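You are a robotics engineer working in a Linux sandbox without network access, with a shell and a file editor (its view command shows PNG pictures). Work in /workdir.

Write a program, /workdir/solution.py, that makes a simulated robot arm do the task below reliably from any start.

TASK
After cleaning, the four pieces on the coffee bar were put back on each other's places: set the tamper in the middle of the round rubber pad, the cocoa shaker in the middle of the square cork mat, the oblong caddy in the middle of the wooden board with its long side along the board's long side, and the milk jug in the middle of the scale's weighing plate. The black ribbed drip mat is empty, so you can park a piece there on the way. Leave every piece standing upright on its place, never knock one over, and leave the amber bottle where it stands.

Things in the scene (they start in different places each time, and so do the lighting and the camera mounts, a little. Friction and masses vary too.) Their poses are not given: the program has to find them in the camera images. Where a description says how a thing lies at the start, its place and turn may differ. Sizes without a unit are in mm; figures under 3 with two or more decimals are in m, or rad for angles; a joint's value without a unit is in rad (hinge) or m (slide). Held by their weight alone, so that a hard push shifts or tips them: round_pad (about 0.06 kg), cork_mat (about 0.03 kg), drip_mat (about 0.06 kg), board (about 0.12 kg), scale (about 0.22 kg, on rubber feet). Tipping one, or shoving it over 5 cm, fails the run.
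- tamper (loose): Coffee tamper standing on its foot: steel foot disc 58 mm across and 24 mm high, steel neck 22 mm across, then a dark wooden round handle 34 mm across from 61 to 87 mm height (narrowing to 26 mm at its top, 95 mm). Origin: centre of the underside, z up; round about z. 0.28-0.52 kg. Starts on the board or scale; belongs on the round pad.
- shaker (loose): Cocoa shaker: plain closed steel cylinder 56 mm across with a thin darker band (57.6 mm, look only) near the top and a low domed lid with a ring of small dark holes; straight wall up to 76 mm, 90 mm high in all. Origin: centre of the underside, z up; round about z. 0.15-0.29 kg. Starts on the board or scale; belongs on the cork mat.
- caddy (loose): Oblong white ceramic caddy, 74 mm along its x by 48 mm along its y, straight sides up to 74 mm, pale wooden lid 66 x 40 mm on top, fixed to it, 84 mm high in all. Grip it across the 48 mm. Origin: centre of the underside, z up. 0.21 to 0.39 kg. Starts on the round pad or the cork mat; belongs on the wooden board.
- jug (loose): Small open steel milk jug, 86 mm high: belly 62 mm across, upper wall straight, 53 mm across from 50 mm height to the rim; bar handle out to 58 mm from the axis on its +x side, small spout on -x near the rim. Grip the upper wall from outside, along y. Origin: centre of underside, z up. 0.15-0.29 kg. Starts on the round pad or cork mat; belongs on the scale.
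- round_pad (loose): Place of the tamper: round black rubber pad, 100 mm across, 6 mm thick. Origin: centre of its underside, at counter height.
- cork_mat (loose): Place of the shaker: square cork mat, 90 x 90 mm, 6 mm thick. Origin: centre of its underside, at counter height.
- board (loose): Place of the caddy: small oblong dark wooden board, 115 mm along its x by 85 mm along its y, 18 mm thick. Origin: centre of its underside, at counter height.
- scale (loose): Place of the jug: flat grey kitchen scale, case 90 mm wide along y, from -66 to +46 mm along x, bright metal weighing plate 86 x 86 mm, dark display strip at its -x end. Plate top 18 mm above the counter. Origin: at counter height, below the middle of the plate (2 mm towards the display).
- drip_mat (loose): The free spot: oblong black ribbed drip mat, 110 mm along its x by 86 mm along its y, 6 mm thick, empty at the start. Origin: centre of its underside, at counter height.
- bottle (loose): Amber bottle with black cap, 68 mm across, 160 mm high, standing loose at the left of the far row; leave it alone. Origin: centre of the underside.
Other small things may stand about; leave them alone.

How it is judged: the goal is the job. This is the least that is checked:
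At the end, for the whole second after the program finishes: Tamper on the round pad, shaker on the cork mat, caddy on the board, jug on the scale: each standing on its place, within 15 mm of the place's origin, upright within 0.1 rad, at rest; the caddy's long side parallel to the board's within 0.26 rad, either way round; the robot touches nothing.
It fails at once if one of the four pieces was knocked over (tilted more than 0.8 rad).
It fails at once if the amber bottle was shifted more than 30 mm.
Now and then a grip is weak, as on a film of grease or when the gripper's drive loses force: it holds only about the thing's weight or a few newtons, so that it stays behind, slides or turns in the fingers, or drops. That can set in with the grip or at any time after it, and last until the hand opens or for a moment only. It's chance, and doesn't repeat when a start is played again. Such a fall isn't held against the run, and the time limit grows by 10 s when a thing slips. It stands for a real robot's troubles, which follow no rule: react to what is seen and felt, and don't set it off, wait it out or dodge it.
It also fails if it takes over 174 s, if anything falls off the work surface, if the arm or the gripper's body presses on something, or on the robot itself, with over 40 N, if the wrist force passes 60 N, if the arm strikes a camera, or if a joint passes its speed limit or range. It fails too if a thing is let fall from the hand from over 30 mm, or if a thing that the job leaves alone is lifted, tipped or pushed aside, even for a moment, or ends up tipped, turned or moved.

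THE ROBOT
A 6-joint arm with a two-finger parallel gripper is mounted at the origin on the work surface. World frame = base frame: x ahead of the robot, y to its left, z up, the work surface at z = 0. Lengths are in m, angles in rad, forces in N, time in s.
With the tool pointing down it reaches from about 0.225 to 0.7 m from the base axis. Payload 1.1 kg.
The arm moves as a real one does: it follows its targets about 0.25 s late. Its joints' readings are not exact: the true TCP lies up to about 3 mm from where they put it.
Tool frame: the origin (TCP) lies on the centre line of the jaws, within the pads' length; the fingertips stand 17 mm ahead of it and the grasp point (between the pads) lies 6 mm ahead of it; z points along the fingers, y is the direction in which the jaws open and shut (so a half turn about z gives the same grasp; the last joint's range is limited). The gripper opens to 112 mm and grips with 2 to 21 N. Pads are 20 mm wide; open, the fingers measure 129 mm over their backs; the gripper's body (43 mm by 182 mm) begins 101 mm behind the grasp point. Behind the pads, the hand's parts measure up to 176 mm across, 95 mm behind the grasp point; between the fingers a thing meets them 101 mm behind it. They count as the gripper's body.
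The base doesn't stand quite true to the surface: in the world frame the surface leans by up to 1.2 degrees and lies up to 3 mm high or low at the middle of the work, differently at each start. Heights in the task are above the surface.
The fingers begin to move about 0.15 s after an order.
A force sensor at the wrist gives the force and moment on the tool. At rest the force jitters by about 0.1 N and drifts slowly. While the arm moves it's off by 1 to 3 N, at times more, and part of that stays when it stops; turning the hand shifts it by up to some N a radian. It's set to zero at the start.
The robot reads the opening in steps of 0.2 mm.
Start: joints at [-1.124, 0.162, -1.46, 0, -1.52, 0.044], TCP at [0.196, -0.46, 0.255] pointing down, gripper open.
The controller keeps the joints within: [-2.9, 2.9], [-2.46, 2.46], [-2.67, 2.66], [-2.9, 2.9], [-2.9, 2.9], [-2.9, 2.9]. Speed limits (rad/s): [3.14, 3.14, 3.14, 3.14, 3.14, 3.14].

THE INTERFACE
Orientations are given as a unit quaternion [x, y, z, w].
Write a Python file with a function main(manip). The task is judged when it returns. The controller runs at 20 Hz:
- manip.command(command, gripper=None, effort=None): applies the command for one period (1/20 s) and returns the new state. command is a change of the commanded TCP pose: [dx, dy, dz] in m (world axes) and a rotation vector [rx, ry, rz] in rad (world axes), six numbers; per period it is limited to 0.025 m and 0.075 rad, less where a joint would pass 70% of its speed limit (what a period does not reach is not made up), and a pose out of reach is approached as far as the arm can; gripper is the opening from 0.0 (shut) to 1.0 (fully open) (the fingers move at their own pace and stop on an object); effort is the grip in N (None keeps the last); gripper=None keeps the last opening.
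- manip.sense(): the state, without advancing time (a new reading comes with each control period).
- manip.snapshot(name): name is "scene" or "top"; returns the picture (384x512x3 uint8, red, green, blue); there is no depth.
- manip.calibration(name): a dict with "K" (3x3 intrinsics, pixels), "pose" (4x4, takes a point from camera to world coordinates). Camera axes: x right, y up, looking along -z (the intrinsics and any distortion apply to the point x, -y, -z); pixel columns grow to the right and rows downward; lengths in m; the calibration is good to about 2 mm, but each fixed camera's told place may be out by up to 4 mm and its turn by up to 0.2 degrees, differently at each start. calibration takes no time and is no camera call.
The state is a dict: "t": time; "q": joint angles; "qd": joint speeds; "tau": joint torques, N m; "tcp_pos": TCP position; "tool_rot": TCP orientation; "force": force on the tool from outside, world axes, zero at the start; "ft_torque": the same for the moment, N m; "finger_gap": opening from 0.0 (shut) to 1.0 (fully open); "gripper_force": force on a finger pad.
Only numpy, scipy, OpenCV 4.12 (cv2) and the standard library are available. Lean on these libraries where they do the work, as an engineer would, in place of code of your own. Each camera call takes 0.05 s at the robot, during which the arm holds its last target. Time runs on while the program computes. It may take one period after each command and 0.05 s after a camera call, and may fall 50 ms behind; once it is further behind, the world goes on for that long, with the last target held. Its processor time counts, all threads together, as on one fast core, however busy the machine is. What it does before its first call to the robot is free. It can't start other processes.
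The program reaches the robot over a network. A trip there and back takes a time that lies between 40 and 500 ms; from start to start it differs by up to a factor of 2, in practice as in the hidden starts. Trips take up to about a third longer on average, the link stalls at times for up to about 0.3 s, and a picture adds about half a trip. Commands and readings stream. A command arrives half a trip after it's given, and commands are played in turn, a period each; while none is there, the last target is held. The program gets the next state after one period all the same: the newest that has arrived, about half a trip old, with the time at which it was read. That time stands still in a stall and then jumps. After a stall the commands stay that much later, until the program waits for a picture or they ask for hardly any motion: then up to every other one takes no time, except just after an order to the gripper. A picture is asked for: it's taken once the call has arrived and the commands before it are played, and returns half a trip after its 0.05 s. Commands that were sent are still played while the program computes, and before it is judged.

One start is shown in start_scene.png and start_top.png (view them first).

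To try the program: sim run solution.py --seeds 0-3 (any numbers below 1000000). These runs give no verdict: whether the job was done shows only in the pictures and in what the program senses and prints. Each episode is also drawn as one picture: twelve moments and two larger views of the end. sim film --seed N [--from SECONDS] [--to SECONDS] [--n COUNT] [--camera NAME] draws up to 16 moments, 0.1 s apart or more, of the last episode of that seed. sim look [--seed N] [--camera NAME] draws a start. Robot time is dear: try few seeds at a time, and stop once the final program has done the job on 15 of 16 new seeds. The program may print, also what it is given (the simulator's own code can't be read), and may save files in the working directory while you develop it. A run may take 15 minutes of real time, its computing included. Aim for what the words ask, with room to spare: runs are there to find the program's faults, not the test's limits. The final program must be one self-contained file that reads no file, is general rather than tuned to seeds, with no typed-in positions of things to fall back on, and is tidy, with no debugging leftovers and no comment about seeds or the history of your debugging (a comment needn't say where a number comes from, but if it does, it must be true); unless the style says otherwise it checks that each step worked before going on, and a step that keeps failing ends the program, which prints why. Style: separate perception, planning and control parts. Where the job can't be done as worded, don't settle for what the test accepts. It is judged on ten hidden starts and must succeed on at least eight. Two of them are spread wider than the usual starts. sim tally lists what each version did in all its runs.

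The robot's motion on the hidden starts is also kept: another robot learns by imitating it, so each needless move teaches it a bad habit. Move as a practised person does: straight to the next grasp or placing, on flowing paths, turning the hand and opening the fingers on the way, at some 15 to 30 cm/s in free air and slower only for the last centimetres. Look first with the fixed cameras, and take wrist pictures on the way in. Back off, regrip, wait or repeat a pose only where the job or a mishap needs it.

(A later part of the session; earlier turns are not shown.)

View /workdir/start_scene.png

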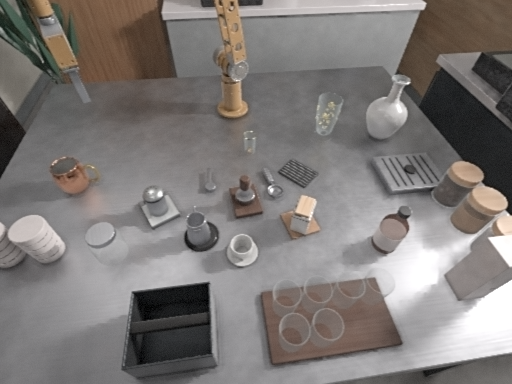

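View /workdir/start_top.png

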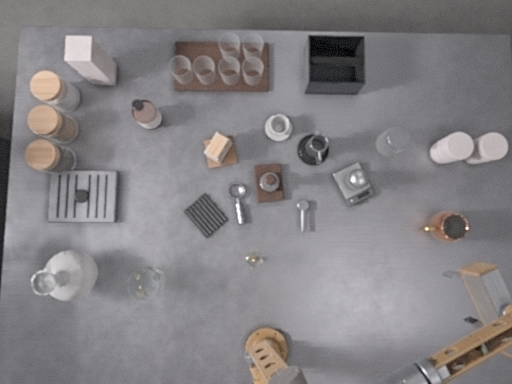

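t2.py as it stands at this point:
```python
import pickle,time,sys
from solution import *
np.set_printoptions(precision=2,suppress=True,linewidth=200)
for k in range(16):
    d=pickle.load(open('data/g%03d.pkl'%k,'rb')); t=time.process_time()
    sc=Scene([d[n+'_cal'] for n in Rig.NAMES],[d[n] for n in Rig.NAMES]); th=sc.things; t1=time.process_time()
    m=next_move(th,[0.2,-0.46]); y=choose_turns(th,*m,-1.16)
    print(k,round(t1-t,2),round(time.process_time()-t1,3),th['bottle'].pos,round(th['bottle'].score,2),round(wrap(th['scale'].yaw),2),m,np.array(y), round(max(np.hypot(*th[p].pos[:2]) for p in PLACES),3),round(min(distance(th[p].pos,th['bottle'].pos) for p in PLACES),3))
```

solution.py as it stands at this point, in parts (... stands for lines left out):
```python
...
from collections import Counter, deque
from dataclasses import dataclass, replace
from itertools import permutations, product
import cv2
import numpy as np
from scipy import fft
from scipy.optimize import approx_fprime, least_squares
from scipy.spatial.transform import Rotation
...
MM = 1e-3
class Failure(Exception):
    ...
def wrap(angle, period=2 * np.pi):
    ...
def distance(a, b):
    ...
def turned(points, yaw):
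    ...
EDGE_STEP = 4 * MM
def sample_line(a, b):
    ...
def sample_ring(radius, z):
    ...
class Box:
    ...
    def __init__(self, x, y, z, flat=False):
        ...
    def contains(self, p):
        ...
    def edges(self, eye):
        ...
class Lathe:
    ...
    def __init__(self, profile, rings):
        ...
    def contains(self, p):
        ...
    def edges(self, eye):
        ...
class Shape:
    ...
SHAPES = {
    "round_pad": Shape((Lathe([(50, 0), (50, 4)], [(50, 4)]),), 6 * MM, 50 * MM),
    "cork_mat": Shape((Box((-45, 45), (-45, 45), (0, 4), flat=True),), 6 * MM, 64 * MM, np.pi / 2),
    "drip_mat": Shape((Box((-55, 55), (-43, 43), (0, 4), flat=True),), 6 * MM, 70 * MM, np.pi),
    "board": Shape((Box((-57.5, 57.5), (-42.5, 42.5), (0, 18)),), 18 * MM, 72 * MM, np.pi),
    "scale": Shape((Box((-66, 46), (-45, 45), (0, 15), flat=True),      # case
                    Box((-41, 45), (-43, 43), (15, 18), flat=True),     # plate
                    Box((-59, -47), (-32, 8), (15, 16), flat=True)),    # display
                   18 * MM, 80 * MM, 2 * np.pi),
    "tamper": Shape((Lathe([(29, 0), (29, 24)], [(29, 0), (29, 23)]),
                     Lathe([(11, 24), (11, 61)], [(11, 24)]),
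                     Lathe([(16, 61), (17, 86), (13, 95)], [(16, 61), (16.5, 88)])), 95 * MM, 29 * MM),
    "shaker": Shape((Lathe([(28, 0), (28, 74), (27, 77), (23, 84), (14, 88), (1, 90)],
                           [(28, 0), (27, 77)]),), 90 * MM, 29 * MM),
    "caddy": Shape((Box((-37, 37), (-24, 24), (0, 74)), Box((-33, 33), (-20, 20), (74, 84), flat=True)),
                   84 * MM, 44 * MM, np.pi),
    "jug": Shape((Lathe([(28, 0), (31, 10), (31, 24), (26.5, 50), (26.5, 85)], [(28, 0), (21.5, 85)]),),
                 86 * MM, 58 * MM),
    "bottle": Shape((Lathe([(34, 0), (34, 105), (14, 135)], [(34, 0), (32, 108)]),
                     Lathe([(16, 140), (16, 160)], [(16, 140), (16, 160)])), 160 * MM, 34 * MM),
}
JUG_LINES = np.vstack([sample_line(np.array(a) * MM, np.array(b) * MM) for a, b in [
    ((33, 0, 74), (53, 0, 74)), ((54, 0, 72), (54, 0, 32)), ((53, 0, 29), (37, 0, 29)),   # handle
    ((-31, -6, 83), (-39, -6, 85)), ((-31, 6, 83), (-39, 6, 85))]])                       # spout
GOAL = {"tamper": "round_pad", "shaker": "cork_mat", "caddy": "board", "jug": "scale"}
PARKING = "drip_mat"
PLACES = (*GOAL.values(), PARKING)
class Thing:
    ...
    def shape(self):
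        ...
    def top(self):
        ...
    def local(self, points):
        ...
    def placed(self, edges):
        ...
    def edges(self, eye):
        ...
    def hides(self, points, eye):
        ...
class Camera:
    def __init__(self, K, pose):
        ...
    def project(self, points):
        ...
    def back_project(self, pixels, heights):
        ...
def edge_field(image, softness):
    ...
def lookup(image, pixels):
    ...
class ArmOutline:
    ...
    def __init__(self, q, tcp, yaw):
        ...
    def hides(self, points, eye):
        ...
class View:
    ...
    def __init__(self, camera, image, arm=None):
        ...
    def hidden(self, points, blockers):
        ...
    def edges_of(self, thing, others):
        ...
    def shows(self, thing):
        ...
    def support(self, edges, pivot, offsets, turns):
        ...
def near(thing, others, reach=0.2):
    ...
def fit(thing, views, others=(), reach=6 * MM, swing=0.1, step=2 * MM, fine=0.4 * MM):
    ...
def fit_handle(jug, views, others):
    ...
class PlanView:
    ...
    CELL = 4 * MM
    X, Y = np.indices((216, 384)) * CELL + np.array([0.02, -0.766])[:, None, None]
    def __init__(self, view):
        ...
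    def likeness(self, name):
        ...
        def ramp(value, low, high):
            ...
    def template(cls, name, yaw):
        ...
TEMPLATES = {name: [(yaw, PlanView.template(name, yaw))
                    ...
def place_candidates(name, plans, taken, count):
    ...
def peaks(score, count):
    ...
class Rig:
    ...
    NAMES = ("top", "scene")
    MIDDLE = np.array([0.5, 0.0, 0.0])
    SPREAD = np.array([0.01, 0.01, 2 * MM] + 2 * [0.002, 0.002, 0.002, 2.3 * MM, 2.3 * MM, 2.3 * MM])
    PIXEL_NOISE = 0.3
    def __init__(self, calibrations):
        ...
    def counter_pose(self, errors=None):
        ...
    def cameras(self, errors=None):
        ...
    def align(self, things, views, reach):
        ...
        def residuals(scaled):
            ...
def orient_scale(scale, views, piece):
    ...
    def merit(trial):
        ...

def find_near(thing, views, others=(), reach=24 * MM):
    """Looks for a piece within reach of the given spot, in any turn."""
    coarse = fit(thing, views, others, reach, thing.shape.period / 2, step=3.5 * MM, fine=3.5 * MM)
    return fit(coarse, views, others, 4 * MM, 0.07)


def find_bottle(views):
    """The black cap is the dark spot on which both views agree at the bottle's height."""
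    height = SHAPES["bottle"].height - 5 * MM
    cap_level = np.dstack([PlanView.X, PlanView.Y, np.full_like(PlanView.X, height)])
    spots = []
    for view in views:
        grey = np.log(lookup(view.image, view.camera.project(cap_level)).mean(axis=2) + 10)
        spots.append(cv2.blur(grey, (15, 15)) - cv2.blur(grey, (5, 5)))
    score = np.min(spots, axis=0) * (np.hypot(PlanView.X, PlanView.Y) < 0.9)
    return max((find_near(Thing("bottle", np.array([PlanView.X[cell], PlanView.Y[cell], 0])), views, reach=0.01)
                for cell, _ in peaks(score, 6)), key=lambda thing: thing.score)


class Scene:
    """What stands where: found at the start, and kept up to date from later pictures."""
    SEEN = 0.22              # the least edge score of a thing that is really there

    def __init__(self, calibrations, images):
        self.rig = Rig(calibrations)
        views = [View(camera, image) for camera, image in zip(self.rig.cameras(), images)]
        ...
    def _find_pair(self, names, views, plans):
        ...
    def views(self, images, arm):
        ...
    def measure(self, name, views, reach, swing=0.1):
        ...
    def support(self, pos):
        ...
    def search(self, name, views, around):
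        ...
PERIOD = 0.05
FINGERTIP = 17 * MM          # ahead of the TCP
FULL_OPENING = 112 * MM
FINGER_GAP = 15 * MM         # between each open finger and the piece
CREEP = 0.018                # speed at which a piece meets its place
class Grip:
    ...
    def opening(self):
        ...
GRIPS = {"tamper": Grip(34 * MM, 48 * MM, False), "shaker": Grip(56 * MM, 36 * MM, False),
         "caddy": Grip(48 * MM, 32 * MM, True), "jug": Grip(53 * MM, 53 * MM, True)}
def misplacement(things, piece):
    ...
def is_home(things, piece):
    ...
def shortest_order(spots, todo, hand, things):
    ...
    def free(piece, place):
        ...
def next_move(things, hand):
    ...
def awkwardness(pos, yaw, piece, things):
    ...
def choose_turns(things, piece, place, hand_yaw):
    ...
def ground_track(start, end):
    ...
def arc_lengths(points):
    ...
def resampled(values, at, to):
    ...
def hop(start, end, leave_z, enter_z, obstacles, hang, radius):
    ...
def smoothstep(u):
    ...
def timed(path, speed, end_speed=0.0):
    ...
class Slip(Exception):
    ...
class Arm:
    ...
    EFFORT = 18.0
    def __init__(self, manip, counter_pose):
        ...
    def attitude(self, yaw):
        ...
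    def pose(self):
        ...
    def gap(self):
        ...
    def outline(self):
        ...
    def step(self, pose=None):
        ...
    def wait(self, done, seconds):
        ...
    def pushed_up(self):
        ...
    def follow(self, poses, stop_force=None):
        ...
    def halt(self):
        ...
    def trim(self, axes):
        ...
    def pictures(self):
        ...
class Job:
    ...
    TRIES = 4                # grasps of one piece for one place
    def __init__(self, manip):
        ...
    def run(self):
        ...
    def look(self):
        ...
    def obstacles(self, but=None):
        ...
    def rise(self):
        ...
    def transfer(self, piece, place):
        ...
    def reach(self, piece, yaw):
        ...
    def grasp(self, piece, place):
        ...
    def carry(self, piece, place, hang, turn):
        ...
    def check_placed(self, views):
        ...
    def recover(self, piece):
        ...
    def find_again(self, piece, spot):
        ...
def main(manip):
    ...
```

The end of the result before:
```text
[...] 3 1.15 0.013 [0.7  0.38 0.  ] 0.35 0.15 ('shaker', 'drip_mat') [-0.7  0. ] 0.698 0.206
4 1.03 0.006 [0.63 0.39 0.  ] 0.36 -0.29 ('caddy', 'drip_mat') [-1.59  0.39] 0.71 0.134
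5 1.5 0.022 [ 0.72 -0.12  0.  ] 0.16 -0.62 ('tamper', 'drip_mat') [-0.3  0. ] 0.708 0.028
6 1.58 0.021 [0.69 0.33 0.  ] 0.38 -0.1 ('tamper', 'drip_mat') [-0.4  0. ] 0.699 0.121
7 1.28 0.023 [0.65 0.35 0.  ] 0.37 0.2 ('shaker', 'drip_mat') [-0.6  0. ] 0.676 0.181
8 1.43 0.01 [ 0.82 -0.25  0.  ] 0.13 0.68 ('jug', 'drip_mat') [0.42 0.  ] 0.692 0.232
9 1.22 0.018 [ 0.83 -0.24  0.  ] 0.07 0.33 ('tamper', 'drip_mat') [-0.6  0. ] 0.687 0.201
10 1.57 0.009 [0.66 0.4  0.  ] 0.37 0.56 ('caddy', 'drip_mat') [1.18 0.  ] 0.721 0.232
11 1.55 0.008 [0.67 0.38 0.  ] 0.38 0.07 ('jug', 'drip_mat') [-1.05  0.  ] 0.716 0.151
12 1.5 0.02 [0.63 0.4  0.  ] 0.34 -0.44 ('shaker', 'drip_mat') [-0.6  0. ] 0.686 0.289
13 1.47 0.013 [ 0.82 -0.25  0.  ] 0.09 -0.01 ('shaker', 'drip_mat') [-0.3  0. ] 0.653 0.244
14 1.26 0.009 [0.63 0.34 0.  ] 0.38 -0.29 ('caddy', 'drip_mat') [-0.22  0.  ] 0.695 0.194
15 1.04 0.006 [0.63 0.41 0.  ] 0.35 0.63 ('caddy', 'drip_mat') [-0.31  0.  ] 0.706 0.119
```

```bash
cd /workdir; python3 - <<'E'
s=open('solution.py').read()
i=s.index('def find_bottle('); j=s.index('class Scene:')
s=s[:i]+'''def find_bottle(views):
    """Searches the far left quarter of the arm's reach, tile by tile."""
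    tiles = [(x, y, 0) for x, y in product(np.arange(0.05, 0.85, 0.1), repeat=2)
             if 0.5 < np.hypot(x, y) < 0.93 and x > 0.4]
    found = [fit(Thing("bottle", np.array(tile)), views, reach=0.052, step=4 * MM, fine=4 * MM) for tile in tiles]
    return max(found, key=lambda thing: thing.score)


'''+s[j:]
open('solution.py','w').write(s)
E
python3 t2.py | cut -c1-60; cat solution.py wrap.py > dev.py; sim run dev.py --seeds 0-1
```

```text
0 1.19 0.005 [0.62 0.4  0.  ] 0.33 -0.33 ('caddy', 'drip_mat
1 1.24 0.006 [0.69 0.42 0.  ] 0.37 -0.11 ('caddy', 'drip_mat
2 1.34 0.015 [0.66 0.38 0.  ] 0.37 -0.44 ('tamper', 'drip_ma
3 1.12 0.02 [0.7  0.38 0.  ] 0.35 0.15 ('shaker', 'drip_mat'
4 1.38 0.009 [0.63 0.39 0.  ] 0.36 -0.29 ('caddy', 'drip_mat
5 1.4 0.02 [0.71 0.36 0.  ] 0.36 -0.62 ('tamper', 'drip_mat'
6 1.23 0.013 [0.69 0.33 0.  ] 0.38 -0.1 ('tamper', 'drip_mat
7 1.18 0.021 [0.65 0.35 0.  ] 0.37 0.2 ('shaker', 'drip_mat'
8 1.21 0.006 [0.62 0.34 0.  ] 0.36 0.68 ('jug', 'drip_mat') 
9 1.04 0.012 [0.63 0.38 0.  ] 0.35 0.33 ('tamper', 'drip_mat
10 0.99 0.005 [0.66 0.4  0.  ] 0.37 0.56 ('caddy', 'drip_mat
11 1.13 0.008 [0.67 0.38 0.  ] 0.38 0.07 ('jug', 'drip_mat')
12 1.29 0.02 [0.63 0.4  0.  ] 0.34 -0.44 ('shaker', 'drip_ma
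13 1.36 0.019 [0.7  0.38 0.  ] 0.39 -0.01 ('shaker', 'drip_m
14 1.16 0.005 [0.63 0.34 0.  ] 0.38 -0.29 ('caddy', 'drip_ma
15 1.1 0.008 [0.63 0.41 0.  ] 0.35 0.63 ('caddy', 'drip_mat'
seed 0: ran (49.43 s, 0.61 s of it while the program computed)
  peaks (forces smoothed over 0.04 s; joint_speed as a share of its limit): {'wrist_N': 14.64, 'joint_speed': 0.32}
  printed:
      1.0 __init__ boar 0.55 drip 0.59 roun 0.66 cork 0.36 jug 0.55 cadd 0.47 scal 0.51 shak 0.59 tamp 0.40 bott 0.37
      4.2 measure    drip_mat True [1, 1] d [0. 0.] yaw 0.00 sc 0.59
      4.3 grasp caddy->drip_mat gap 48.0 F 18.0 f [-0.8 -0.8  0.4]
      8.8 carry dz 5.9 dxy [-0.9  0.7]
     12.0 measure    caddy True [1, 1] d [3.2 6. ] yaw 0.00 sc 0.42
     12.0 measure    board True [0, 1] d [-0.8 -2.8] yaw 0.07 sc 0.39
     12.0 measure    cork_mat True [1, 1] d [-0.8 -2. ] yaw -0.01 sc 0.47
     12.2 grasp shaker->cork_mat gap 55.9 F 18.0 f [-0.6 -0.4  0.4]
     15.2 carry dz -2.0 dxy [0.9 0.3]
     19.4 measure    shaker True [1, 1] d [2. 2.] yaw 0.00 sc 0.44
     19.4 measure    cork_mat True [1, 1] d [ 1.2 -1.2] yaw 0.00 sc 0.41
     19.4 measure    board True [1, 1] d [1.2 4. ] yaw -0.07 sc 0.58
     19.5 grasp caddy->board gap 48.0 F 18.0 f [-0.6 -0.7  0.3]
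     23.5 carry dz -3.6 dxy [-0.8  0.2]
     26.6 measure    caddy True [1, 1] d [1.2 1.2] yaw -0.02 sc 0.57
     26.6 measure    board True [1, 1] d [ 0.  -1.2] yaw 0.01 sc 0.55
     26.6 measure    drip_mat True [1, 1] d [0. 0.] yaw 0.00 sc 0.59
     26.7 grasp tamper->drip_mat gap 33.1 F 18.0 f [-0.2  2.6  2. ]
     31.5 carry dz -2.4 dxy [-0.6 -2.4]
     35.0 measure    tamper True [1, 0] d [6. 4.] yaw 0.00 sc 0.55
     35.0 measure    round_pad True [0, 1] d [ 0.8 -0.8] yaw 0.00 sc 0.64
     35.0 measure    scale True [1, 1] d [-0.8 -0.8] yaw 0.00 sc 0.58
     35.1 grasp jug->scale gap 56.1 F 18.0 f [0.9 1.  0.3]
     38.5 carry dz -4.3 dxy [ 0.5 -1.1]
     42.5 measure    jug True [1, 1] d [ 0.  -0.8] yaw 0.00 sc 0.47
     42.5 measure    scale True [1, 1] d [-0.8  0.8] yaw -0.01 sc 0.46
     42.5 measure    round_pad True [1, 1] d [0. 0.] yaw 0.00 sc 0.73
     42.7 grasp tamper->round_pad gap 33.1 F 18.0 f [-1.1 -0.8  1.5]
     46.5 carry dz -1.0 dxy [-0.3 -0.4]
     48.1 measure    tamper True [0, 1] d [-0.8  2.8] yaw 0.00 sc 0.48
     48.1 measure    round_pad True [0, 1] d [0. 0.] yaw 0.00 sc 0.73
    done; off the middle by: tamper 2.9 mm, shaker 3.3 mm, caddy 2.7 mm, jug 1.8 mm
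    log 6588
seed 1: ran (37.1 s, 0.7 s of it while the program computed)
  peaks (forces smoothed over 0.04 s; joint_speed as a share of its limit): {'wrist_N': 19.2, 'joint_speed': 0.33}
  printed:
      1.1 __init__ boar 0.55 drip 0.54 roun 0.66 cork 0.45 jug 0.49 cadd 0.45 scal 0.40 tamp 0.51 shak 0.35 bott 0.33
      4.1 measure    drip_mat True [1, 1] d [0. 0.] yaw 0.00 sc 0.54
      4.3 grasp caddy->drip_mat gap 48.2 F 18.0 f [ 0.4 -0.1  0.8]
      7.1 carry dz 3.3 dxy [ 0.6 -2.3]
     10.2 measure    caddy True [1, 1] d [0. 0.] yaw 0.02 sc 0.53
     10.2 measure    board True [1, 1] d [0. 0.] yaw 0.00 sc 0.55
     10.2 measure    cork_mat True [1, 1] d [-0.8  0. ] yaw 0.01 sc 0.57
     10.4 grasp shaker->cork_mat gap 55.9 F 18.0 f [ 0.5 -0.1  1. ]
     14.5 carry dz -2.6 dxy [ 0.1 -0.8]
     18.2 measure    shaker True [1, 1] d [4. 0.] yaw 0.00 sc 0.38
     18.2 measure    cork_mat True [1, 1] d [ 0.8 -0.8] yaw 0.00 sc 0.50
     18.2 measure    scale True [1, 1] d [0. 0.] yaw -0.02 sc 0.50
     18.3 grasp jug->scale gap 55.9 F 18.0 f [-0.7 -0.1  2.4]
     21.2 carry dz -1.7 dxy [0.3 2.9]
     23.7 measure    jug True [1, 1] d [0.  4.8] yaw 0.00 sc 0.53
     23.7 measure    scale True [1, 1] d [0.8 0. ] yaw 0.01 sc 0.39
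     23.7 measure    round_pad True [1, 1] d [ 0.  -1.2] yaw 0.00 sc 0.76
     23.8 grasp tamper->round_pad gap 33.1 F 18.0 f [0.4 0.5 0.8]
     27.6 carry dz -0.5 dxy [2.9 1.5]
     31.3 measure    tamper True [1, 1] d [-0.8  4. ] yaw 0.00 sc 0.50
     31.3 measure    round_pad True [1, 1] d [0.8 0. ] yaw 0.00 sc 0.74
     31.3 measure    board True [1, 1] d [ 0.  -0.8] yaw 0.00 sc 0.53
     31.4 grasp caddy->board gap 48.2 F 18.0 f [0.4 0.8 1.2]
     34.2 carry dz -1.3 dxy [ 2.1 -0.8]
     35.8 measure    caddy True [0, 1] d [-1.2  2.8] yaw 0.00 sc 0.60
     35.8 measure    board True [0, 1] d [2. 0.] yaw 0.00 sc 0.50
    done; off the middle by: tamper 4.3 mm, shaker 3.3 mm, caddy 4.3 mm, jug 4.9 mm
    log 1294
seed 0 drawn, picture: /workdir/pics/film_19_0.png
seed 1 drawn, picture: /workdir/pics/film_19_1.png
2 run
```

View /workdir/pics/film_19_0.png

```bash
cd /workdir; cat > show.py <<'E'
import pickle,sys,numpy as np
np.set_printoptions(precision=1,suppress=True,linewidth=200,floatmode='fixed')
d=pickle.load(open('logs/r%s.pkl'%sys.argv[1],'rb')); a,b=float(sys.argv[2]),float(sys.argv[3]); st=int(sys.argv[4]) if len(sys.argv)>4 else 1
for i,s in enumerate(d['log']):
    if a<=s['t']<=b and 'target' in s and i%st==0: print('%.2f'%s['t'],s['target'][:3]*1e3,s['pose'][:3]*1e3,'%.2f %.2f'%(s['target'][3],s['pose'][3]),s['force'],'%.1f %.1f'%(s['finger_gap']*112,s['gripper_force']),(s['ft_torque']*100))
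E
python3 show.py 6588 3.2 9.6; echo; python3 show.py 6588 13.8 15.8
```

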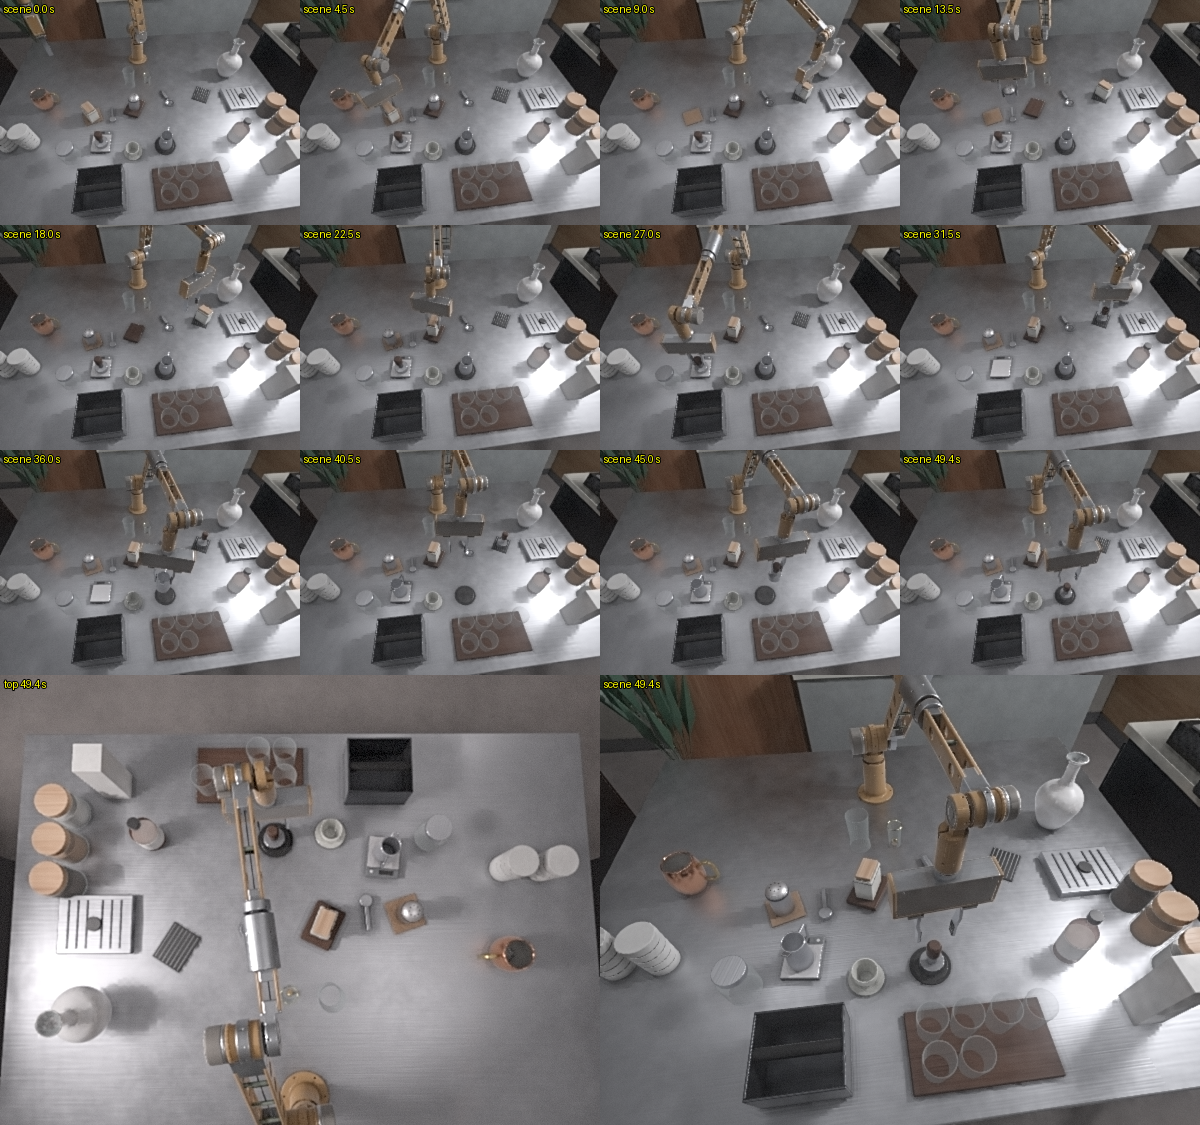

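```text
3.20 [ 476.4 -277.7   84.8] [ 457.8 -291.5  137.7] 0.63 0.57 [-0.8 -1.0  0.2] 78.0 0.0 [-2.3 -0.7  0.4]
3.24 [ 476.4 -277.7   76.9] [ 462.1 -288.4  133.6] 0.63 0.58 [ 0.1 -0.5  0.6] 78.0 0.0 [1.9 0.6 3.5]
3.29 [ 476.4 -277.7   70.2] [ 466.1 -285.8  127.7] 0.63 0.60 [-0.4 -0.3 -0.6] 78.0 0.0 [0.9 1.3 1.3]
3.34 [ 476.4 -277.7   64.8] [ 469.6 -284.3  121.7] 0.63 0.61 [-0.5 -1.1  0.0] 78.0 0.0 [1.2 2.1 2.5]
3.40 [ 476.4 -277.7   60.5] [ 473.2 -283.6  112.9] 0.63 0.61 [-0.5 -1.4  0.4] 78.0 0.0 [-5.6 -5.3  1.8]
3.44 [ 476.4 -277.7   57.5] [ 474.3 -282.8  106.2] 0.63 0.62 [-0.9 -0.4  0.7] 78.0 0.0 [-0.2  2.7  0.4]
3.49 [ 476.4 -277.7   56.1] [ 475.2 -282.1   98.1] 0.63 0.62 [-0.6  0.3 -0.7] 78.0 0.0 [-0.8  2.2  2.1]
3.54 [ 476.4 -277.7   55.0] [ 475.9 -281.6   90.5] 0.63 0.62 [-0.2 -0.7 -1.5] 78.0 0.0 [-2.6  2.1  1.7]
3.59 [ 476.4 -277.7   55.0] [ 476.3 -281.2   83.5] 0.63 0.62 [-0.8 -0.0 -0.4] 78.0 0.0 [-1.8  0.7  0.2]
3.64 [ 476.4 -277.7   55.0] [ 476.1 -280.8   77.1] 0.63 0.63 [-1.3 -0.7 -1.5] 78.0 0.0 [-2.4  1.6  0.8]
3.70 [ 476.4 -277.7   55.0] [ 475.8 -280.4   70.8] 0.63 0.63 [-0.8 -0.8 -0.2] 78.0 0.0 [-1.6  3.0  2.1]
3.73 [ 476.4 -277.7   55.0] [ 475.6 -280.3   67.9] 0.63 0.63 [-0.7 -0.4 -0.5] 78.0 0.0 [-1.6  2.8  1.5]
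3.79 [ 476.4 -277.7   55.0] [ 475.4 -280.0   63.9] 0.63 0.63 [-0.7 -0.9 -0.1] 78.0 0.0 [-1.8  4.6  0.6]
4.30 [ 476.4 -277.7   55.0] [ 475.9 -277.4   55.7] 0.63 0.63 [-0.6 -0.6 -0.1] 48.0 18.0 [-3.2 -1.4  1.5]
4.35 [ 476.4 -277.7   55.0] [ 475.9 -277.4   55.7] 0.63 0.63 [-0.8 -0.8  0.4] 48.0 18.0 [-5.5  0.7  1.3]
4.40 [ 476.4 -277.7   56.3] [ 475.9 -277.4   55.7] 0.63 0.63 [-1.1 -0.7  0.7] 48.0 18.0 [-8.9  4.9  0.4]
4.46 [ 476.4 -277.7   58.5] [ 475.9 -277.4   55.7] 0.63 0.63 [-0.8 -0.7  0.8] 48.0 18.0 [-7.3  6.1  1.9]
4.51 [ 476.4 -277.7   62.8] [ 475.9 -277.4   55.7] 0.63 0.63 [-0.7 -0.8  0.8] 48.0 18.0 [-6.1  2.3  1.9]
4.54 [ 476.4 -277.7   68.8] [ 475.9 -277.4   55.7] 0.63 0.63 [-0.9 -0.8  1.1] 48.0 18.0 [-5.8  4.5 -0.6]
4.61 [ 476.4 -277.7   76.5] [ 475.9 -277.4   55.7] 0.63 0.63 [-0.6 -0.9  0.7] 48.0 18.0 [-11.7  -3.3   0.7]
4.65 [ 476.4 -277.7   85.9] [ 475.8 -277.4   55.7] 0.63 0.63 [ 0.4 -1.0  0.1] 48.0 18.0 [-16.9 -18.5  -0.8]
4.69 [ 476.4 -277.7   97.1] [ 475.3 -277.0   55.7] 0.63 0.63 [-0.3 -1.4  0.7] 48.0 18.0 [-17.6 -21.7   1.9]
4.76 [ 476.4 -277.7  109.9] [ 473.1 -275.3   56.1] 0.63 0.62 [-0.7 -1.1 -2.5] 48.0 18.0 [-4.9 -1.6 -1.7]
4.78 [ 476.3 -277.3  123.3] [ 472.0 -274.4   56.5] 0.63 0.63 [-1.3 -0.9 -3.6] 48.0 18.0 [-4.3  4.4  2.8]
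4.85 [ 476.1 -275.7  136.6] [ 469.5 -272.6   61.3] 0.63 0.63 [-2.2 -0.3 -3.2] 48.0 18.0 [ 8.3 21.8  1.2]
4.89 [ 475.7 -272.5  149.6] [ 470.3 -273.1   66.7] 0.63 0.63 [-0.6 -0.5 -3.1] 48.0 18.0 [-1.4  1.6  1.6]
4.95 [ 474.9 -267.4  161.4] [ 472.7 -274.2   77.0] 0.63 0.63 [-0.4 -0.4 -2.6] 48.0 18.0 [-4.2  2.8 -0.5]
5.00 [ 474.0 -260.4  171.0] [ 474.5 -275.1   87.0] 0.63 0.63 [ 0.7 -1.5 -2.4] 48.0 18.0 [-6.7 -7.1  1.0]
5.05 [ 472.7 -251.8  178.3] [ 474.5 -274.9   97.6] 0.63 0.63 [-0.9 -1.1 -2.9] 48.0 18.0 [-5.5  2.7  0.6]
5.09 [ 471.2 -241.1  183.5] [ 474.5 -274.5  106.8] 0.63 0.63 [-1.2 -0.6 -3.8] 48.0 18.0 [-6.5  1.9  2.0]
5.15 [ 469.5 -228.5  186.4] [ 474.2 -273.3  120.2] 0.63 0.63 [-2.7 -1.3 -3.6] 48.0 18.0 [-3.5  0.9  1.6]
5.21 [ 467.6 -215.2  187.0] [ 473.2 -271.3  133.5] 0.63 0.63 [-0.3 -2.2 -2.8] 48.0 18.0 [-5.7 -0.4  1.1]
5.24 [ 465.7 -202.0  187.0] [ 472.6 -269.2  140.6] 0.63 0.62 [-0.7 -3.2 -1.6] 48.0 18.0 [-18.7   6.2   2.1]
5.30 [ 463.9 -188.7  187.0] [ 472.1 -262.4  152.0] 0.63 0.62 [ 0.4 -1.4 -2.5] 48.0 18.0 [-6.0 -1.0 -0.0]
5.35 [ 462.0 -175.5  187.0] [ 471.4 -255.2  160.5] 0.63 0.62 [-0.7 -0.9 -1.2] 48.0 18.0 [-7.2  4.9  0.5]
5.39 [ 460.1 -162.3  187.0] [ 471.4 -248.3  167.2] 0.63 0.62 [-1.5 -0.1 -2.4] 48.0 18.0 [-5.6  4.3 -0.2]
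5.45 [ 458.3 -149.0  187.0] [ 471.1 -237.1  174.2] 0.63 0.62 [-0.9 -1.0 -1.0] 48.0 18.0 [-7.0 -1.7 -0.3]
5.51 [ 456.4 -135.8  187.0] [ 469.4 -224.1  178.5] 0.63 0.62 [-1.3 -1.8 -1.3] 48.0 18.0 [-4.9  3.6  0.1]
5.55 [ 454.5 -122.5  187.0] [ 468.2 -214.2  180.6] 0.63 0.62 [-0.8 -0.1 -0.4] 48.0 18.0 [-2.4  3.1  0.0]
5.59 [ 452.7 -109.3  187.0] [ 466.8 -204.0  182.2] 0.63 0.62 [-1.9  0.1 -1.3] 48.0 18.0 [-3.7  4.9  0.9]
5.65 [450.8 -96.0 187.0] [ 465.0 -189.4  183.8] 0.63 0.62 [-1.6 -0.6 -1.3] 48.0 18.0 [-2.6  3.9  0.5]
5.70 [448.9 -82.8 187.0] [ 463.3 -176.4  184.8] 0.63 0.62 [-0.7 -1.0 -1.4] 48.0 18.0 [-3.2  0.4  0.9]
5.76 [447.1 -69.5 187.0] [ 461.2 -160.8  185.5] 0.63 0.62 [-0.7 -1.7 -1.9] 48.0 18.0 [-2.4  3.7  1.0]
5.81 [445.2 -56.3 187.0] [ 459.6 -147.1  185.9] 0.63 0.62 [-0.0 -0.9 -1.7] 48.0 18.0 [-2.2  3.3  0.5]
5.83 [443.3 -43.0 187.0] [ 459.1 -142.5  186.0] 0.63 0.62 [-0.2 -1.7 -1.8] 48.0 18.0 [-2.2  2.9  1.1]
5.90 [441.5 -29.8 187.0] [ 456.8 -121.5  186.4] 0.63 0.63 [-0.5 -1.4 -1.1] 48.0 18.0 [7.5 1.5 2.0]
5.95 [439.6 -16.5 187.0] [ 454.9 -108.6  186.5] 0.63 0.63 [ 0.7 -0.7 -1.3] 48.0 18.0 [-3.4  1.7  1.5]
6.01 [437.7  -3.3 187.0] [452.7 -93.2 186.6] 0.63 0.63 [-0.5  0.2 -1.4] 48.0 18.0 [-4.0  2.1  2.9]
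6.05 [435.9  10.0 187.0] [451.2 -82.1 186.7] 0.63 0.63 [-0.7 -0.4 -1.9] 48.0 18.0 [0.9 3.3 0.1]
6.09 [434.0  23.2 187.0] [449.6 -71.2 186.7] 0.63 0.63 [-0.1  0.0 -2.4] 48.0 18.0 [-3.5  1.7  1.7]
6.13 [432.1  36.4 187.0] [448.1 -60.2 186.8] 0.63 0.63 [-1.7 -0.8 -2.1] 48.0 18.0 [-2.3  1.9 -0.1]
6.20 [430.3  49.7 187.0] [445.6 -42.5 186.8] 0.63 0.63 [-1.0 -0.6 -1.7] 48.0 18.0 [-1.4  2.1  1.1]
6.24 [428.4  62.9 187.0] [444.0 -31.6 186.8] 0.63 0.63 [-1.9 -0.5 -1.9] 48.0 18.0 [-0.2  1.9  0.4]
6.30 [426.5  76.2 187.0] [441.9 -16.7 186.8] 0.63 0.63 [-2.1 -1.9 -2.1] 48.0 18.0 [-1.9  3.2  0.9]
6.36 [424.7  89.4 187.0] [439.7  -1.7 186.8] 0.63 0.63 [-0.9 -1.0 -2.3] 48.0 18.0 [-3.3  1.5 -1.0]
6.40 [422.8 102.7 187.0] [438.2   9.0 186.8] 0.63 0.63 [-1.2 -0.5 -3.1] 48.0 18.0 [-0.2  3.9 -0.4]
6.43 [420.9 115.9 187.0] [437.0  17.7 186.8] 0.63 0.63 [-1.6 -0.7 -2.9] 48.0 18.0 [-3.1  1.4  0.4]
6.51 [419.1 129.2 187.0] [434.2  37.2 186.8] 0.63 0.63 [-2.9 -1.2 -2.8] 48.0 18.0 [-2.9  2.9  0.5]
6.54 [417.2 142.4 187.0] [433.0  45.9 186.8] 0.63 0.63 [-1.9 -1.6 -2.2] 48.0 18.0 [-1.1  1.4  1.4]
6.60 [415.3 155.7 187.0] [430.8  61.2 186.8] 0.63 0.63 [-1.3 -1.4 -2.6] 48.0 18.0 [-3.3  2.3  1.6]
6.65 [413.5 168.9 187.0] [428.9  74.3 186.7] 0.63 0.63 [ 0.7 -0.9 -2.6] 48.0 18.0 [-0.8 -2.6  1.5]
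6.69 [411.6 182.2 187.0] [426.9  85.2 186.6] 0.63 0.63 [ 1.5 -0.4 -1.6] 48.0 18.0 [-2.3  2.8  2.7]
6.75 [409.7 195.4 187.0] [423.8 100.3 186.3] 0.63 0.63 [-0.6 -0.9 -1.9] 48.0 18.0 [-0.2  3.5  1.6]
6.80 [407.9 208.6 187.0] [421.1 113.2 186.0] 0.63 0.63 [-1.2 -1.0 -2.8] 48.0 18.0 [-1.6  4.0  0.9]
6.85 [406.0 221.9 187.0] [418.5 126.1 185.9] 0.63 0.63 [ 0.6 -0.8 -1.0] 48.0 18.0 [-0.4  2.8  1.0]
6.89 [404.1 235.1 187.0] [416.5 136.8 186.1] 0.63 0.63 [-0.7 -1.2 -0.1] 48.0 18.0 [-2.9  4.3  2.3]
6.94 [402.3 248.4 187.0] [414.4 149.9 185.9] 0.63 0.63 [-0.9 -0.4 -2.4] 48.0 18.0 [-3.9  3.5  1.6]
7.01 [400.4 261.6 187.0] [412.0 167.3 185.9] 0.63 0.63 [-1.0 -0.9 -1.5] 48.0 18.0 [-3.8  1.5  1.0]
7.06 [398.5 274.9 187.0] [410.3 180.6 186.0] 0.63 0.63 [-1.2 -0.7 -1.5] 48.0 18.0 [-2.3  3.3  0.9]
7.10 [396.7 288.1 186.9] [409.1 191.6 186.1] 0.63 0.63 [-0.4 -0.0 -1.3] 48.0 18.0 [-0.4  2.7  2.4]
7.13 [394.9 300.9 185.3] [408.1 200.6 186.1] 0.63 0.63 [-1.5 -0.2 -1.0] 48.0 18.0 [-1.6  2.8  0.5]
7.20 [393.3 312.1 181.1] [406.2 218.4 186.1] 0.63 0.63 [-1.3 -0.4 -2.0] 48.0 18.0 [-2.6  2.4 -0.2]
7.25 [391.9 321.6 174.6] [404.6 231.9 186.2] 0.63 0.63 [-1.1  0.1 -3.3] 48.0 18.0 [-2.6 -0.4  1.0]
7.30 [390.8 329.6 165.5] [402.7 245.0 186.2] 0.63 0.63 [-0.9 -0.7 -2.6] 48.0 18.0 [-4.8  3.0  2.3]
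7.35 [389.9 335.9 153.9] [400.8 258.1 185.9] 0.63 0.63 [ 0.3 -0.5 -1.0] 48.0 18.0 [-1.5  3.9  1.4]
7.41 [389.3 340.2 141.3] [398.7 273.0 184.9] 0.63 0.63 [-1.5  0.6 -1.3] 48.0 18.0 [-0.1  4.4  0.8]
7.46 [388.9 342.9 128.2] [396.9 285.2 182.8] 0.63 0.63 [-1.1  1.2 -1.4] 48.0 18.0 [1.3 2.5 0.3]
7.50 [388.7 344.3 115.7] [395.6 294.7 179.9] 0.63 0.63 [-1.0  0.2 -1.2] 48.0 18.0 [ 3.4  3.1 -0.3]
7.55 [388.7 344.9 104.4] [394.1 305.2 174.8] 0.63 0.63 [ 0.1  0.4 -1.7] 48.0 18.0 [3.5 4.5 1.6]
7.58 [388.6 345.0  94.3] [393.1 311.5 170.4] 0.63 0.63 [ 0.3  0.1 -2.3] 48.0 18.0 [2.4 0.6 0.8]
7.66 [388.6 345.0  85.5] [391.4 323.5 158.5] 0.63 0.63 [-1.7 -0.4 -2.3] 48.0 18.0 [1.3 6.7 1.7]
7.70 [388.6 345.0  77.8] [391.3 329.3 151.5] 0.63 0.63 [-1.2  0.5 -2.4] 48.0 18.0 [ 0.7  6.5 -0.2]
7.74 [388.6 345.0  71.4] [391.4 334.3 143.5] 0.63 0.63 [-0.9  1.1 -1.5] 48.0 18.0 [ 8.0 -1.4  0.8]
7.80 [388.6 345.0  66.2] [390.6 338.8 131.3] 0.63 0.63 [-0.5  0.7 -2.0] 48.0 18.0 [-0.2  3.5  1.5]
7.85 [388.6 345.0  62.3] [390.0 341.5 120.9] 0.63 0.63 [-0.1  0.1 -2.0] 48.0 18.0 [2.1 1.9 0.3]
7.90 [388.6 345.0  59.6] [389.6 343.4 110.9] 0.63 0.63 [-0.8  0.9 -1.8] 48.0 18.0 [2.2 2.2 0.9]
7.96 [388.6 345.0  58.0] [389.2 344.9 100.2] 0.63 0.63 [-1.1 -0.0 -2.6] 48.0 18.0 [-2.9  4.4  0.1]
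7.99 [388.6 345.0  57.1] [389.1 345.5  94.6] 0.63 0.63 [-2.0 -1.1 -2.8] 48.0 18.0 [-0.6  4.2  0.7]
8.04 [388.6 345.0  56.2] [388.8 346.1  87.0] 0.63 0.63 [-1.0 -0.0 -3.0] 48.0 18.0 [-0.7  1.0  0.8]
8.10 [388.6 345.0  55.3] [388.7 346.5  79.4] 0.63 0.63 [-0.5 -0.0 -2.1] 48.0 18.0 [0.2 3.0 0.5]
8.15 [388.6 345.0  54.4] [388.5 346.7  73.9] 0.63 0.63 [-1.5 -0.9 -2.6] 48.0 18.0 [-3.2  4.3  0.3]
8.21 [388.6 345.0  53.5] [388.3 346.6  68.7] 0.63 0.63 [-1.8  0.1 -1.9] 48.0 18.0 [-0.7  4.5  1.9]
8.25 [388.6 345.0  52.6] [388.2 346.6  65.8] 0.63 0.63 [-0.7 -1.0 -2.3] 48.0 18.0 [-3.0  3.9  1.3]
8.30 [388.6 345.0  51.7] [388.0 346.3  63.3] 0.63 0.63 [-1.5 -1.4  2.1] 48.0 18.0 [12.7  0.3  0.2]
8.36 [388.6 345.0  50.8] [388.4 346.5  63.3] 0.63 0.63 [-2.7 -3.0  6.7] 48.0 18.0 [-8.5 21.6  0.5]
8.40 [388.6 345.0  63.3] [389.4 347.2  63.1] 0.63 0.64 [-2.2 -2.1  8.6] 48.0 18.0 [-1.0 21.2  5.8]
8.44 [388.6 345.0  63.3] [390.0 347.7  63.1] 0.63 0.64 [-2.9 -2.4 10.5] 48.0 18.0 [-10.2  31.9   3.0]
8.48 [388.6 345.0  63.3] [390.4 348.0  63.0] 0.63 0.64 [-2.8 -2.8 12.3] 48.0 18.0 [-15.2  43.0   3.4]
8.55 [388.6 345.0  63.3] [390.9 348.5  63.0] 0.63 0.64 [-2.8 -2.4 12.7] 48.0 18.0 [-15.4  52.1   4.5]
8.59 [388.6 345.0  63.3] [390.9 348.5  63.0] 0.63 0.64 [-2.5 -2.3 12.7] 48.0 18.0 [-14.6  48.0   4.1]
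8.65 [388.6 345.0  63.3] [390.9 348.5  63.1] 0.63 0.64 [-0.9 -1.2  9.1] 48.0 18.0 [11.4 13.8  3.8]
8.69 [388.6 345.0  63.3] [390.9 348.5  62.7] 0.63 0.63 [-0.5 -0.9  2.5] 48.7 0.0 [-6.5 -0.4 -0.2]
8.75 [388.6 345.0  63.3] [389.2 347.1  60.9] 0.63 0.63 [-0.0 -0.1 -0.7] 53.5 0.0 [0.2 3.6 1.0]
8.80 [388.6 345.0  63.3] [387.7 345.6  60.9] 0.63 0.63 [-0.8 -0.9 -0.1] 59.5 0.0 [-5.2  5.8  0.7]
8.86 [388.6 345.0  64.6] [388.0 345.9  61.0] 0.63 0.63 [-1.0 -0.4  0.0] 66.9 0.0 [-1.1  3.5  2.3]
8.90 [388.6 345.0  66.8] [388.3 346.2  60.8] 0.63 0.63 [-0.9 -0.6 -0.4] 72.4 0.0 [-1.4  2.9  0.5]
8.95 [388.6 345.0  71.1] [388.4 346.4  60.9] 0.63 0.63 [-1.4 -0.5  0.2] 76.0 0.0 [-2.0  2.7  0.5]
8.99 [388.6 345.0  77.2] [388.2 346.1  60.8] 0.63 0.63 [-0.7 -0.7  0.4] 77.2 0.0 [-2.3  0.4  2.5]
9.05 [388.6 345.0  85.1] [387.4 345.4  60.9] 0.63 0.63 [-1.3 -1.1  0.1] 77.7 0.0 [-3.7  4.2  1.8]
9.10 [388.6 345.0  94.7] [387.0 345.0  61.1] 0.63 0.63 [-1.1 -0.5 -0.5] 78.0 0.0 [-2.9  3.5  1.0]
9.13 [388.6 345.0 106.0] [386.8 344.9  61.6] 0.63 0.63 [-0.8 -0.6 -0.1] 78.0 0.0 [-3.2  3.9  0.7]
9.19 [388.7 344.9 117.8] [386.3 344.5  63.6] 0.63 0.63 [-0.7 -1.4 -0.6] 78.0 0.0 [-4.2  1.6 -0.2]
9.25 [388.9 343.0 128.1] [386.1 344.3  67.8] 0.63 0.63 [-0.8 -0.6 -0.4] 78.0 0.0 [-2.5  1.5  0.2]
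9.30 [389.6 338.6 136.9] [386.2 344.5  73.0] 0.62 0.63 [-0.9 -0.9 -1.1] 78.0 0.0 [-2.5  2.8  1.9]
9.34 [390.6 331.7 143.8] [386.5 344.9  78.6] 0.62 0.63 [-0.1 -0.2 -0.7] 78.0 0.0 [-1.9  0.0  1.0]
9.40 [392.1 322.1 149.2] [387.2 345.7  87.8] 0.61 0.63 [-1.8 -0.8  0.7] 78.0 0.0 [-2.9  4.3  1.1]
9.45 [393.9 309.9 152.9] [387.4 346.0  96.6] 0.60 0.63 [-0.6 -0.1  0.5] 78.0 0.0 [-0.3  2.9  0.6]
9.45 [396.0 295.6 154.7] [387.4 346.0  96.6] 0.58 0.63 [-0.6 -0.1  0.5] 78.0 0.0 [-0.3  2.9  0.6]
9.54 [398.2 280.8 155.0] [388.0 343.9 113.0] 0.56 0.63 [-0.5 -0.0 -1.2] 78.0 0.0 [0.5 2.8 2.1]

13.83 [ 474.6 -277.8   89.7] [ 470.3 -239.9  148.7] 0.00 0.00 [-1.6 -1.4 -1.9] 55.9 18.0 [-3.7 -1.5  0.7]
13.88 [ 474.6 -277.8   82.0] [ 470.4 -248.9  144.1] 0.00 0.00 [-1.4 -0.1 -2.4] 55.9 18.0 [-1.0 -0.4  0.4]
13.93 [ 474.6 -277.8   75.5] [ 470.8 -258.8  136.0] 0.00 -0.00 [-1.5 -1.0 -2.1] 55.9 18.0 [-3.4 -1.4  1.3]
13.97 [ 474.6 -277.8   70.3] [ 471.2 -262.8  130.6] 0.00 -0.00 [-1.5 -0.2 -1.2] 55.9 18.0 [ 0.8 -1.1  1.6]
14.02 [ 474.6 -277.8   66.3] [ 471.7 -267.9  122.6] 0.00 -0.00 [-1.7 -0.7 -2.4] 55.9 18.0 [-6.1  5.2  0.8]
14.06 [ 474.6 -277.8   63.7] [ 472.7 -271.4  116.3] 0.00 -0.00 [-1.0  0.7 -1.9] 55.9 18.0 [-4.4  5.5 -0.3]
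14.13 [ 474.6 -277.8   62.0] [ 474.2 -276.0  104.3] 0.00 -0.00 [-0.6 -0.4 -2.9] 55.9 18.0 [-7.4 -0.2  2.1]
14.18 [ 474.6 -277.8   61.1] [ 474.1 -277.5   96.5] 0.00 -0.00 [-1.0  0.1 -2.6] 55.9 18.0 [-2.7  3.4  1.0]
14.22 [ 474.6 -277.8   60.2] [ 474.1 -278.4   90.5] 0.00 -0.00 [-0.5  0.2 -3.1] 55.9 18.0 [-1.9  2.6  1.3]
14.28 [ 474.6 -277.8   59.3] [ 473.9 -278.8   82.9] 0.00 -0.00 [-0.5 -0.4 -3.0] 55.9 18.0 [-0.9  2.6  0.5]
14.33 [ 474.6 -277.8   58.4] [ 473.8 -278.7   77.4] 0.00 0.00 [-0.6 -0.2 -2.7] 55.9 18.0 [-2.4  2.2 -0.0]
14.38 [ 474.6 -277.8   57.5] [ 473.6 -278.5   73.7] 0.00 0.00 [-0.6 -0.9 -2.6] 55.9 18.0 [-2.3  1.3 -0.5]
14.43 [ 474.6 -277.8   56.6] [ 473.5 -277.9   69.5] 0.00 0.00 [-0.8 -0.3 -3.9] 55.9 18.0 [-0.4  3.2  1.7]
14.47 [ 474.6 -277.8   55.7] [ 473.5 -277.4   67.1] 0.00 0.00 [-0.6 -0.2 -2.7] 55.9 18.0 [-0.4  3.2 -0.2]
14.53 [ 474.6 -277.8   54.8] [ 473.7 -276.4   64.5] 0.00 0.01 [-0.4  0.0 -2.5] 55.9 18.0 [-0.8  3.4  0.1]
14.58 [ 474.6 -277.8   53.9] [ 474.0 -275.4   62.6] 0.00 0.01 [ 0.1  1.0 -3.5] 55.9 18.0 [ 9.7 -3.3 -0.2]
14.61 [ 474.6 -277.8   53.0] [ 474.0 -275.4   61.8] 0.00 0.01 [-0.3  0.1 -2.6] 55.9 18.0 [ 4.9 -0.7  0.8]
14.67 [ 474.6 -277.8   52.1] [ 473.6 -276.0   60.1] 0.00 0.01 [-0.8 -0.4 -2.7] 55.9 18.0 [-2.5  3.6 -0.3]
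14.73 [ 474.6 -277.8   51.2] [ 473.6 -276.3   58.4] 0.00 0.01 [-0.7  0.6  3.3] 55.9 18.0 [2.6 5.5 1.7]
14.78 [ 474.6 -277.8   50.3] [ 474.1 -276.5   58.4] 0.00 0.01 [-1.4  0.2  1.6] 55.9 18.0 [ 3.2 23.9  0.5]
14.82 [ 474.6 -277.8   58.4] [ 474.7 -276.6   58.4] 0.00 0.00 [-2.1  0.4  2.9] 55.9 18.0 [ 5.9 30.3  1.4]
14.88 [ 474.6 -277.8   58.4] [ 475.1 -276.8   58.3] 0.00 0.01 [-2.8  0.9  5.8] 55.9 18.0 [33.2 41.9  1.3]
14.93 [ 474.6 -277.8   58.4] [ 475.6 -277.1   58.3] 0.00 0.01 [-2.7  1.3  7.8] 55.9 18.0 [43.8 48.8 -0.4]
14.98 [ 474.6 -277.8   58.4] [ 475.9 -277.4   58.3] 0.00 0.01 [-2.8  1.3  7.9] 55.9 18.0 [45.5 42.3 -0.7]
15.03 [ 474.6 -277.8   58.4] [ 476.0 -277.5   58.3] 0.00 0.01 [-2.5  1.2  8.0] 55.9 18.0 [45.0 39.4  2.6]
15.08 [ 474.6 -277.8   58.4] [ 476.0 -277.5   58.3] 0.00 0.01 [-2.2  1.4  7.7] 55.9 18.0 [41.8 32.1 -0.4]
15.13 [ 474.6 -277.8   58.4] [ 476.2 -277.6   57.9] 0.00 0.01 [-1.6 -0.1  1.2] 56.8 0.0 [-2.1  2.4 -0.3]
15.18 [ 474.6 -277.8   58.4] [ 476.4 -277.9   56.6] 0.00 0.01 [-0.5 -0.0 -0.9] 61.4 0.0 [-0.7  1.2 -0.2]
15.23 [ 474.6 -277.8   58.4] [ 475.5 -277.6   57.0] 0.00 0.01 [-0.3 -0.4  0.5] 67.2 0.0 [-0.0  3.7  1.6]
15.28 [ 474.6 -277.8   59.7] [ 474.7 -277.2   56.6] 0.00 0.01 [-0.4 -0.2 -0.9] 72.7 0.0 [-0.8  0.3  1.2]
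15.32 [ 474.6 -277.8   61.9] [ 473.8 -276.9   57.0] 0.00 0.01 [-0.8 -0.4  0.4] 78.2 0.0 [-1.6  1.9 -0.1]
15.38 [ 474.6 -277.8   66.2] [ 472.9 -276.6   56.6] 0.00 0.01 [-1.2 -0.3 -0.8] 83.9 0.0 [-1.6  5.7  1.2]
15.44 [ 474.6 -277.8   72.2] [ 473.4 -277.1   56.8] 0.00 0.01 [-0.7 -0.3  0.2] 85.4 0.0 [-0.8  2.8  1.0]
15.47 [ 474.6 -277.8   80.0] [ 473.7 -277.3   56.6] 0.00 0.01 [-0.8 -0.3 -0.9] 85.6 0.0 [-1.8  3.3 -0.5]
15.52 [ 474.6 -277.8   89.5] [ 473.9 -277.5   56.9] 0.00 0.01 [-1.2 -0.5  0.3] 85.9 0.0 [-1.5  3.3  1.3]
15.58 [ 474.6 -277.8  100.4] [ 472.4 -276.8   57.1] 0.00 0.01 [-0.5 -0.8 -0.6] 85.9 0.0 [-1.2  1.1  1.1]
15.63 [ 474.6 -277.8  110.4] [ 470.9 -276.0   58.8] 0.00 0.01 [-0.1 -0.2 -0.8] 86.1 0.0 [ 1.2  1.8 -0.1]
15.68 [ 474.6 -277.8  119.2] [ 470.2 -275.6   61.6] 0.00 0.01 [-0.2  0.1 -0.8] 86.1 0.0 [2.6 5.1 0.9]
15.73 [ 474.5 -277.0  126.7] [ 471.1 -276.1   67.5] 0.00 0.01 [ 0.5  0.0 -0.2] 86.1 0.0 [-2.0  1.4  0.9]
15.76 [ 474.0 -273.3  132.8] [ 471.5 -276.4   70.8] 0.00 0.01 [ 0.5  0.0 -0.8] 86.1 0.0 [-2.1  2.6  0.7]
```

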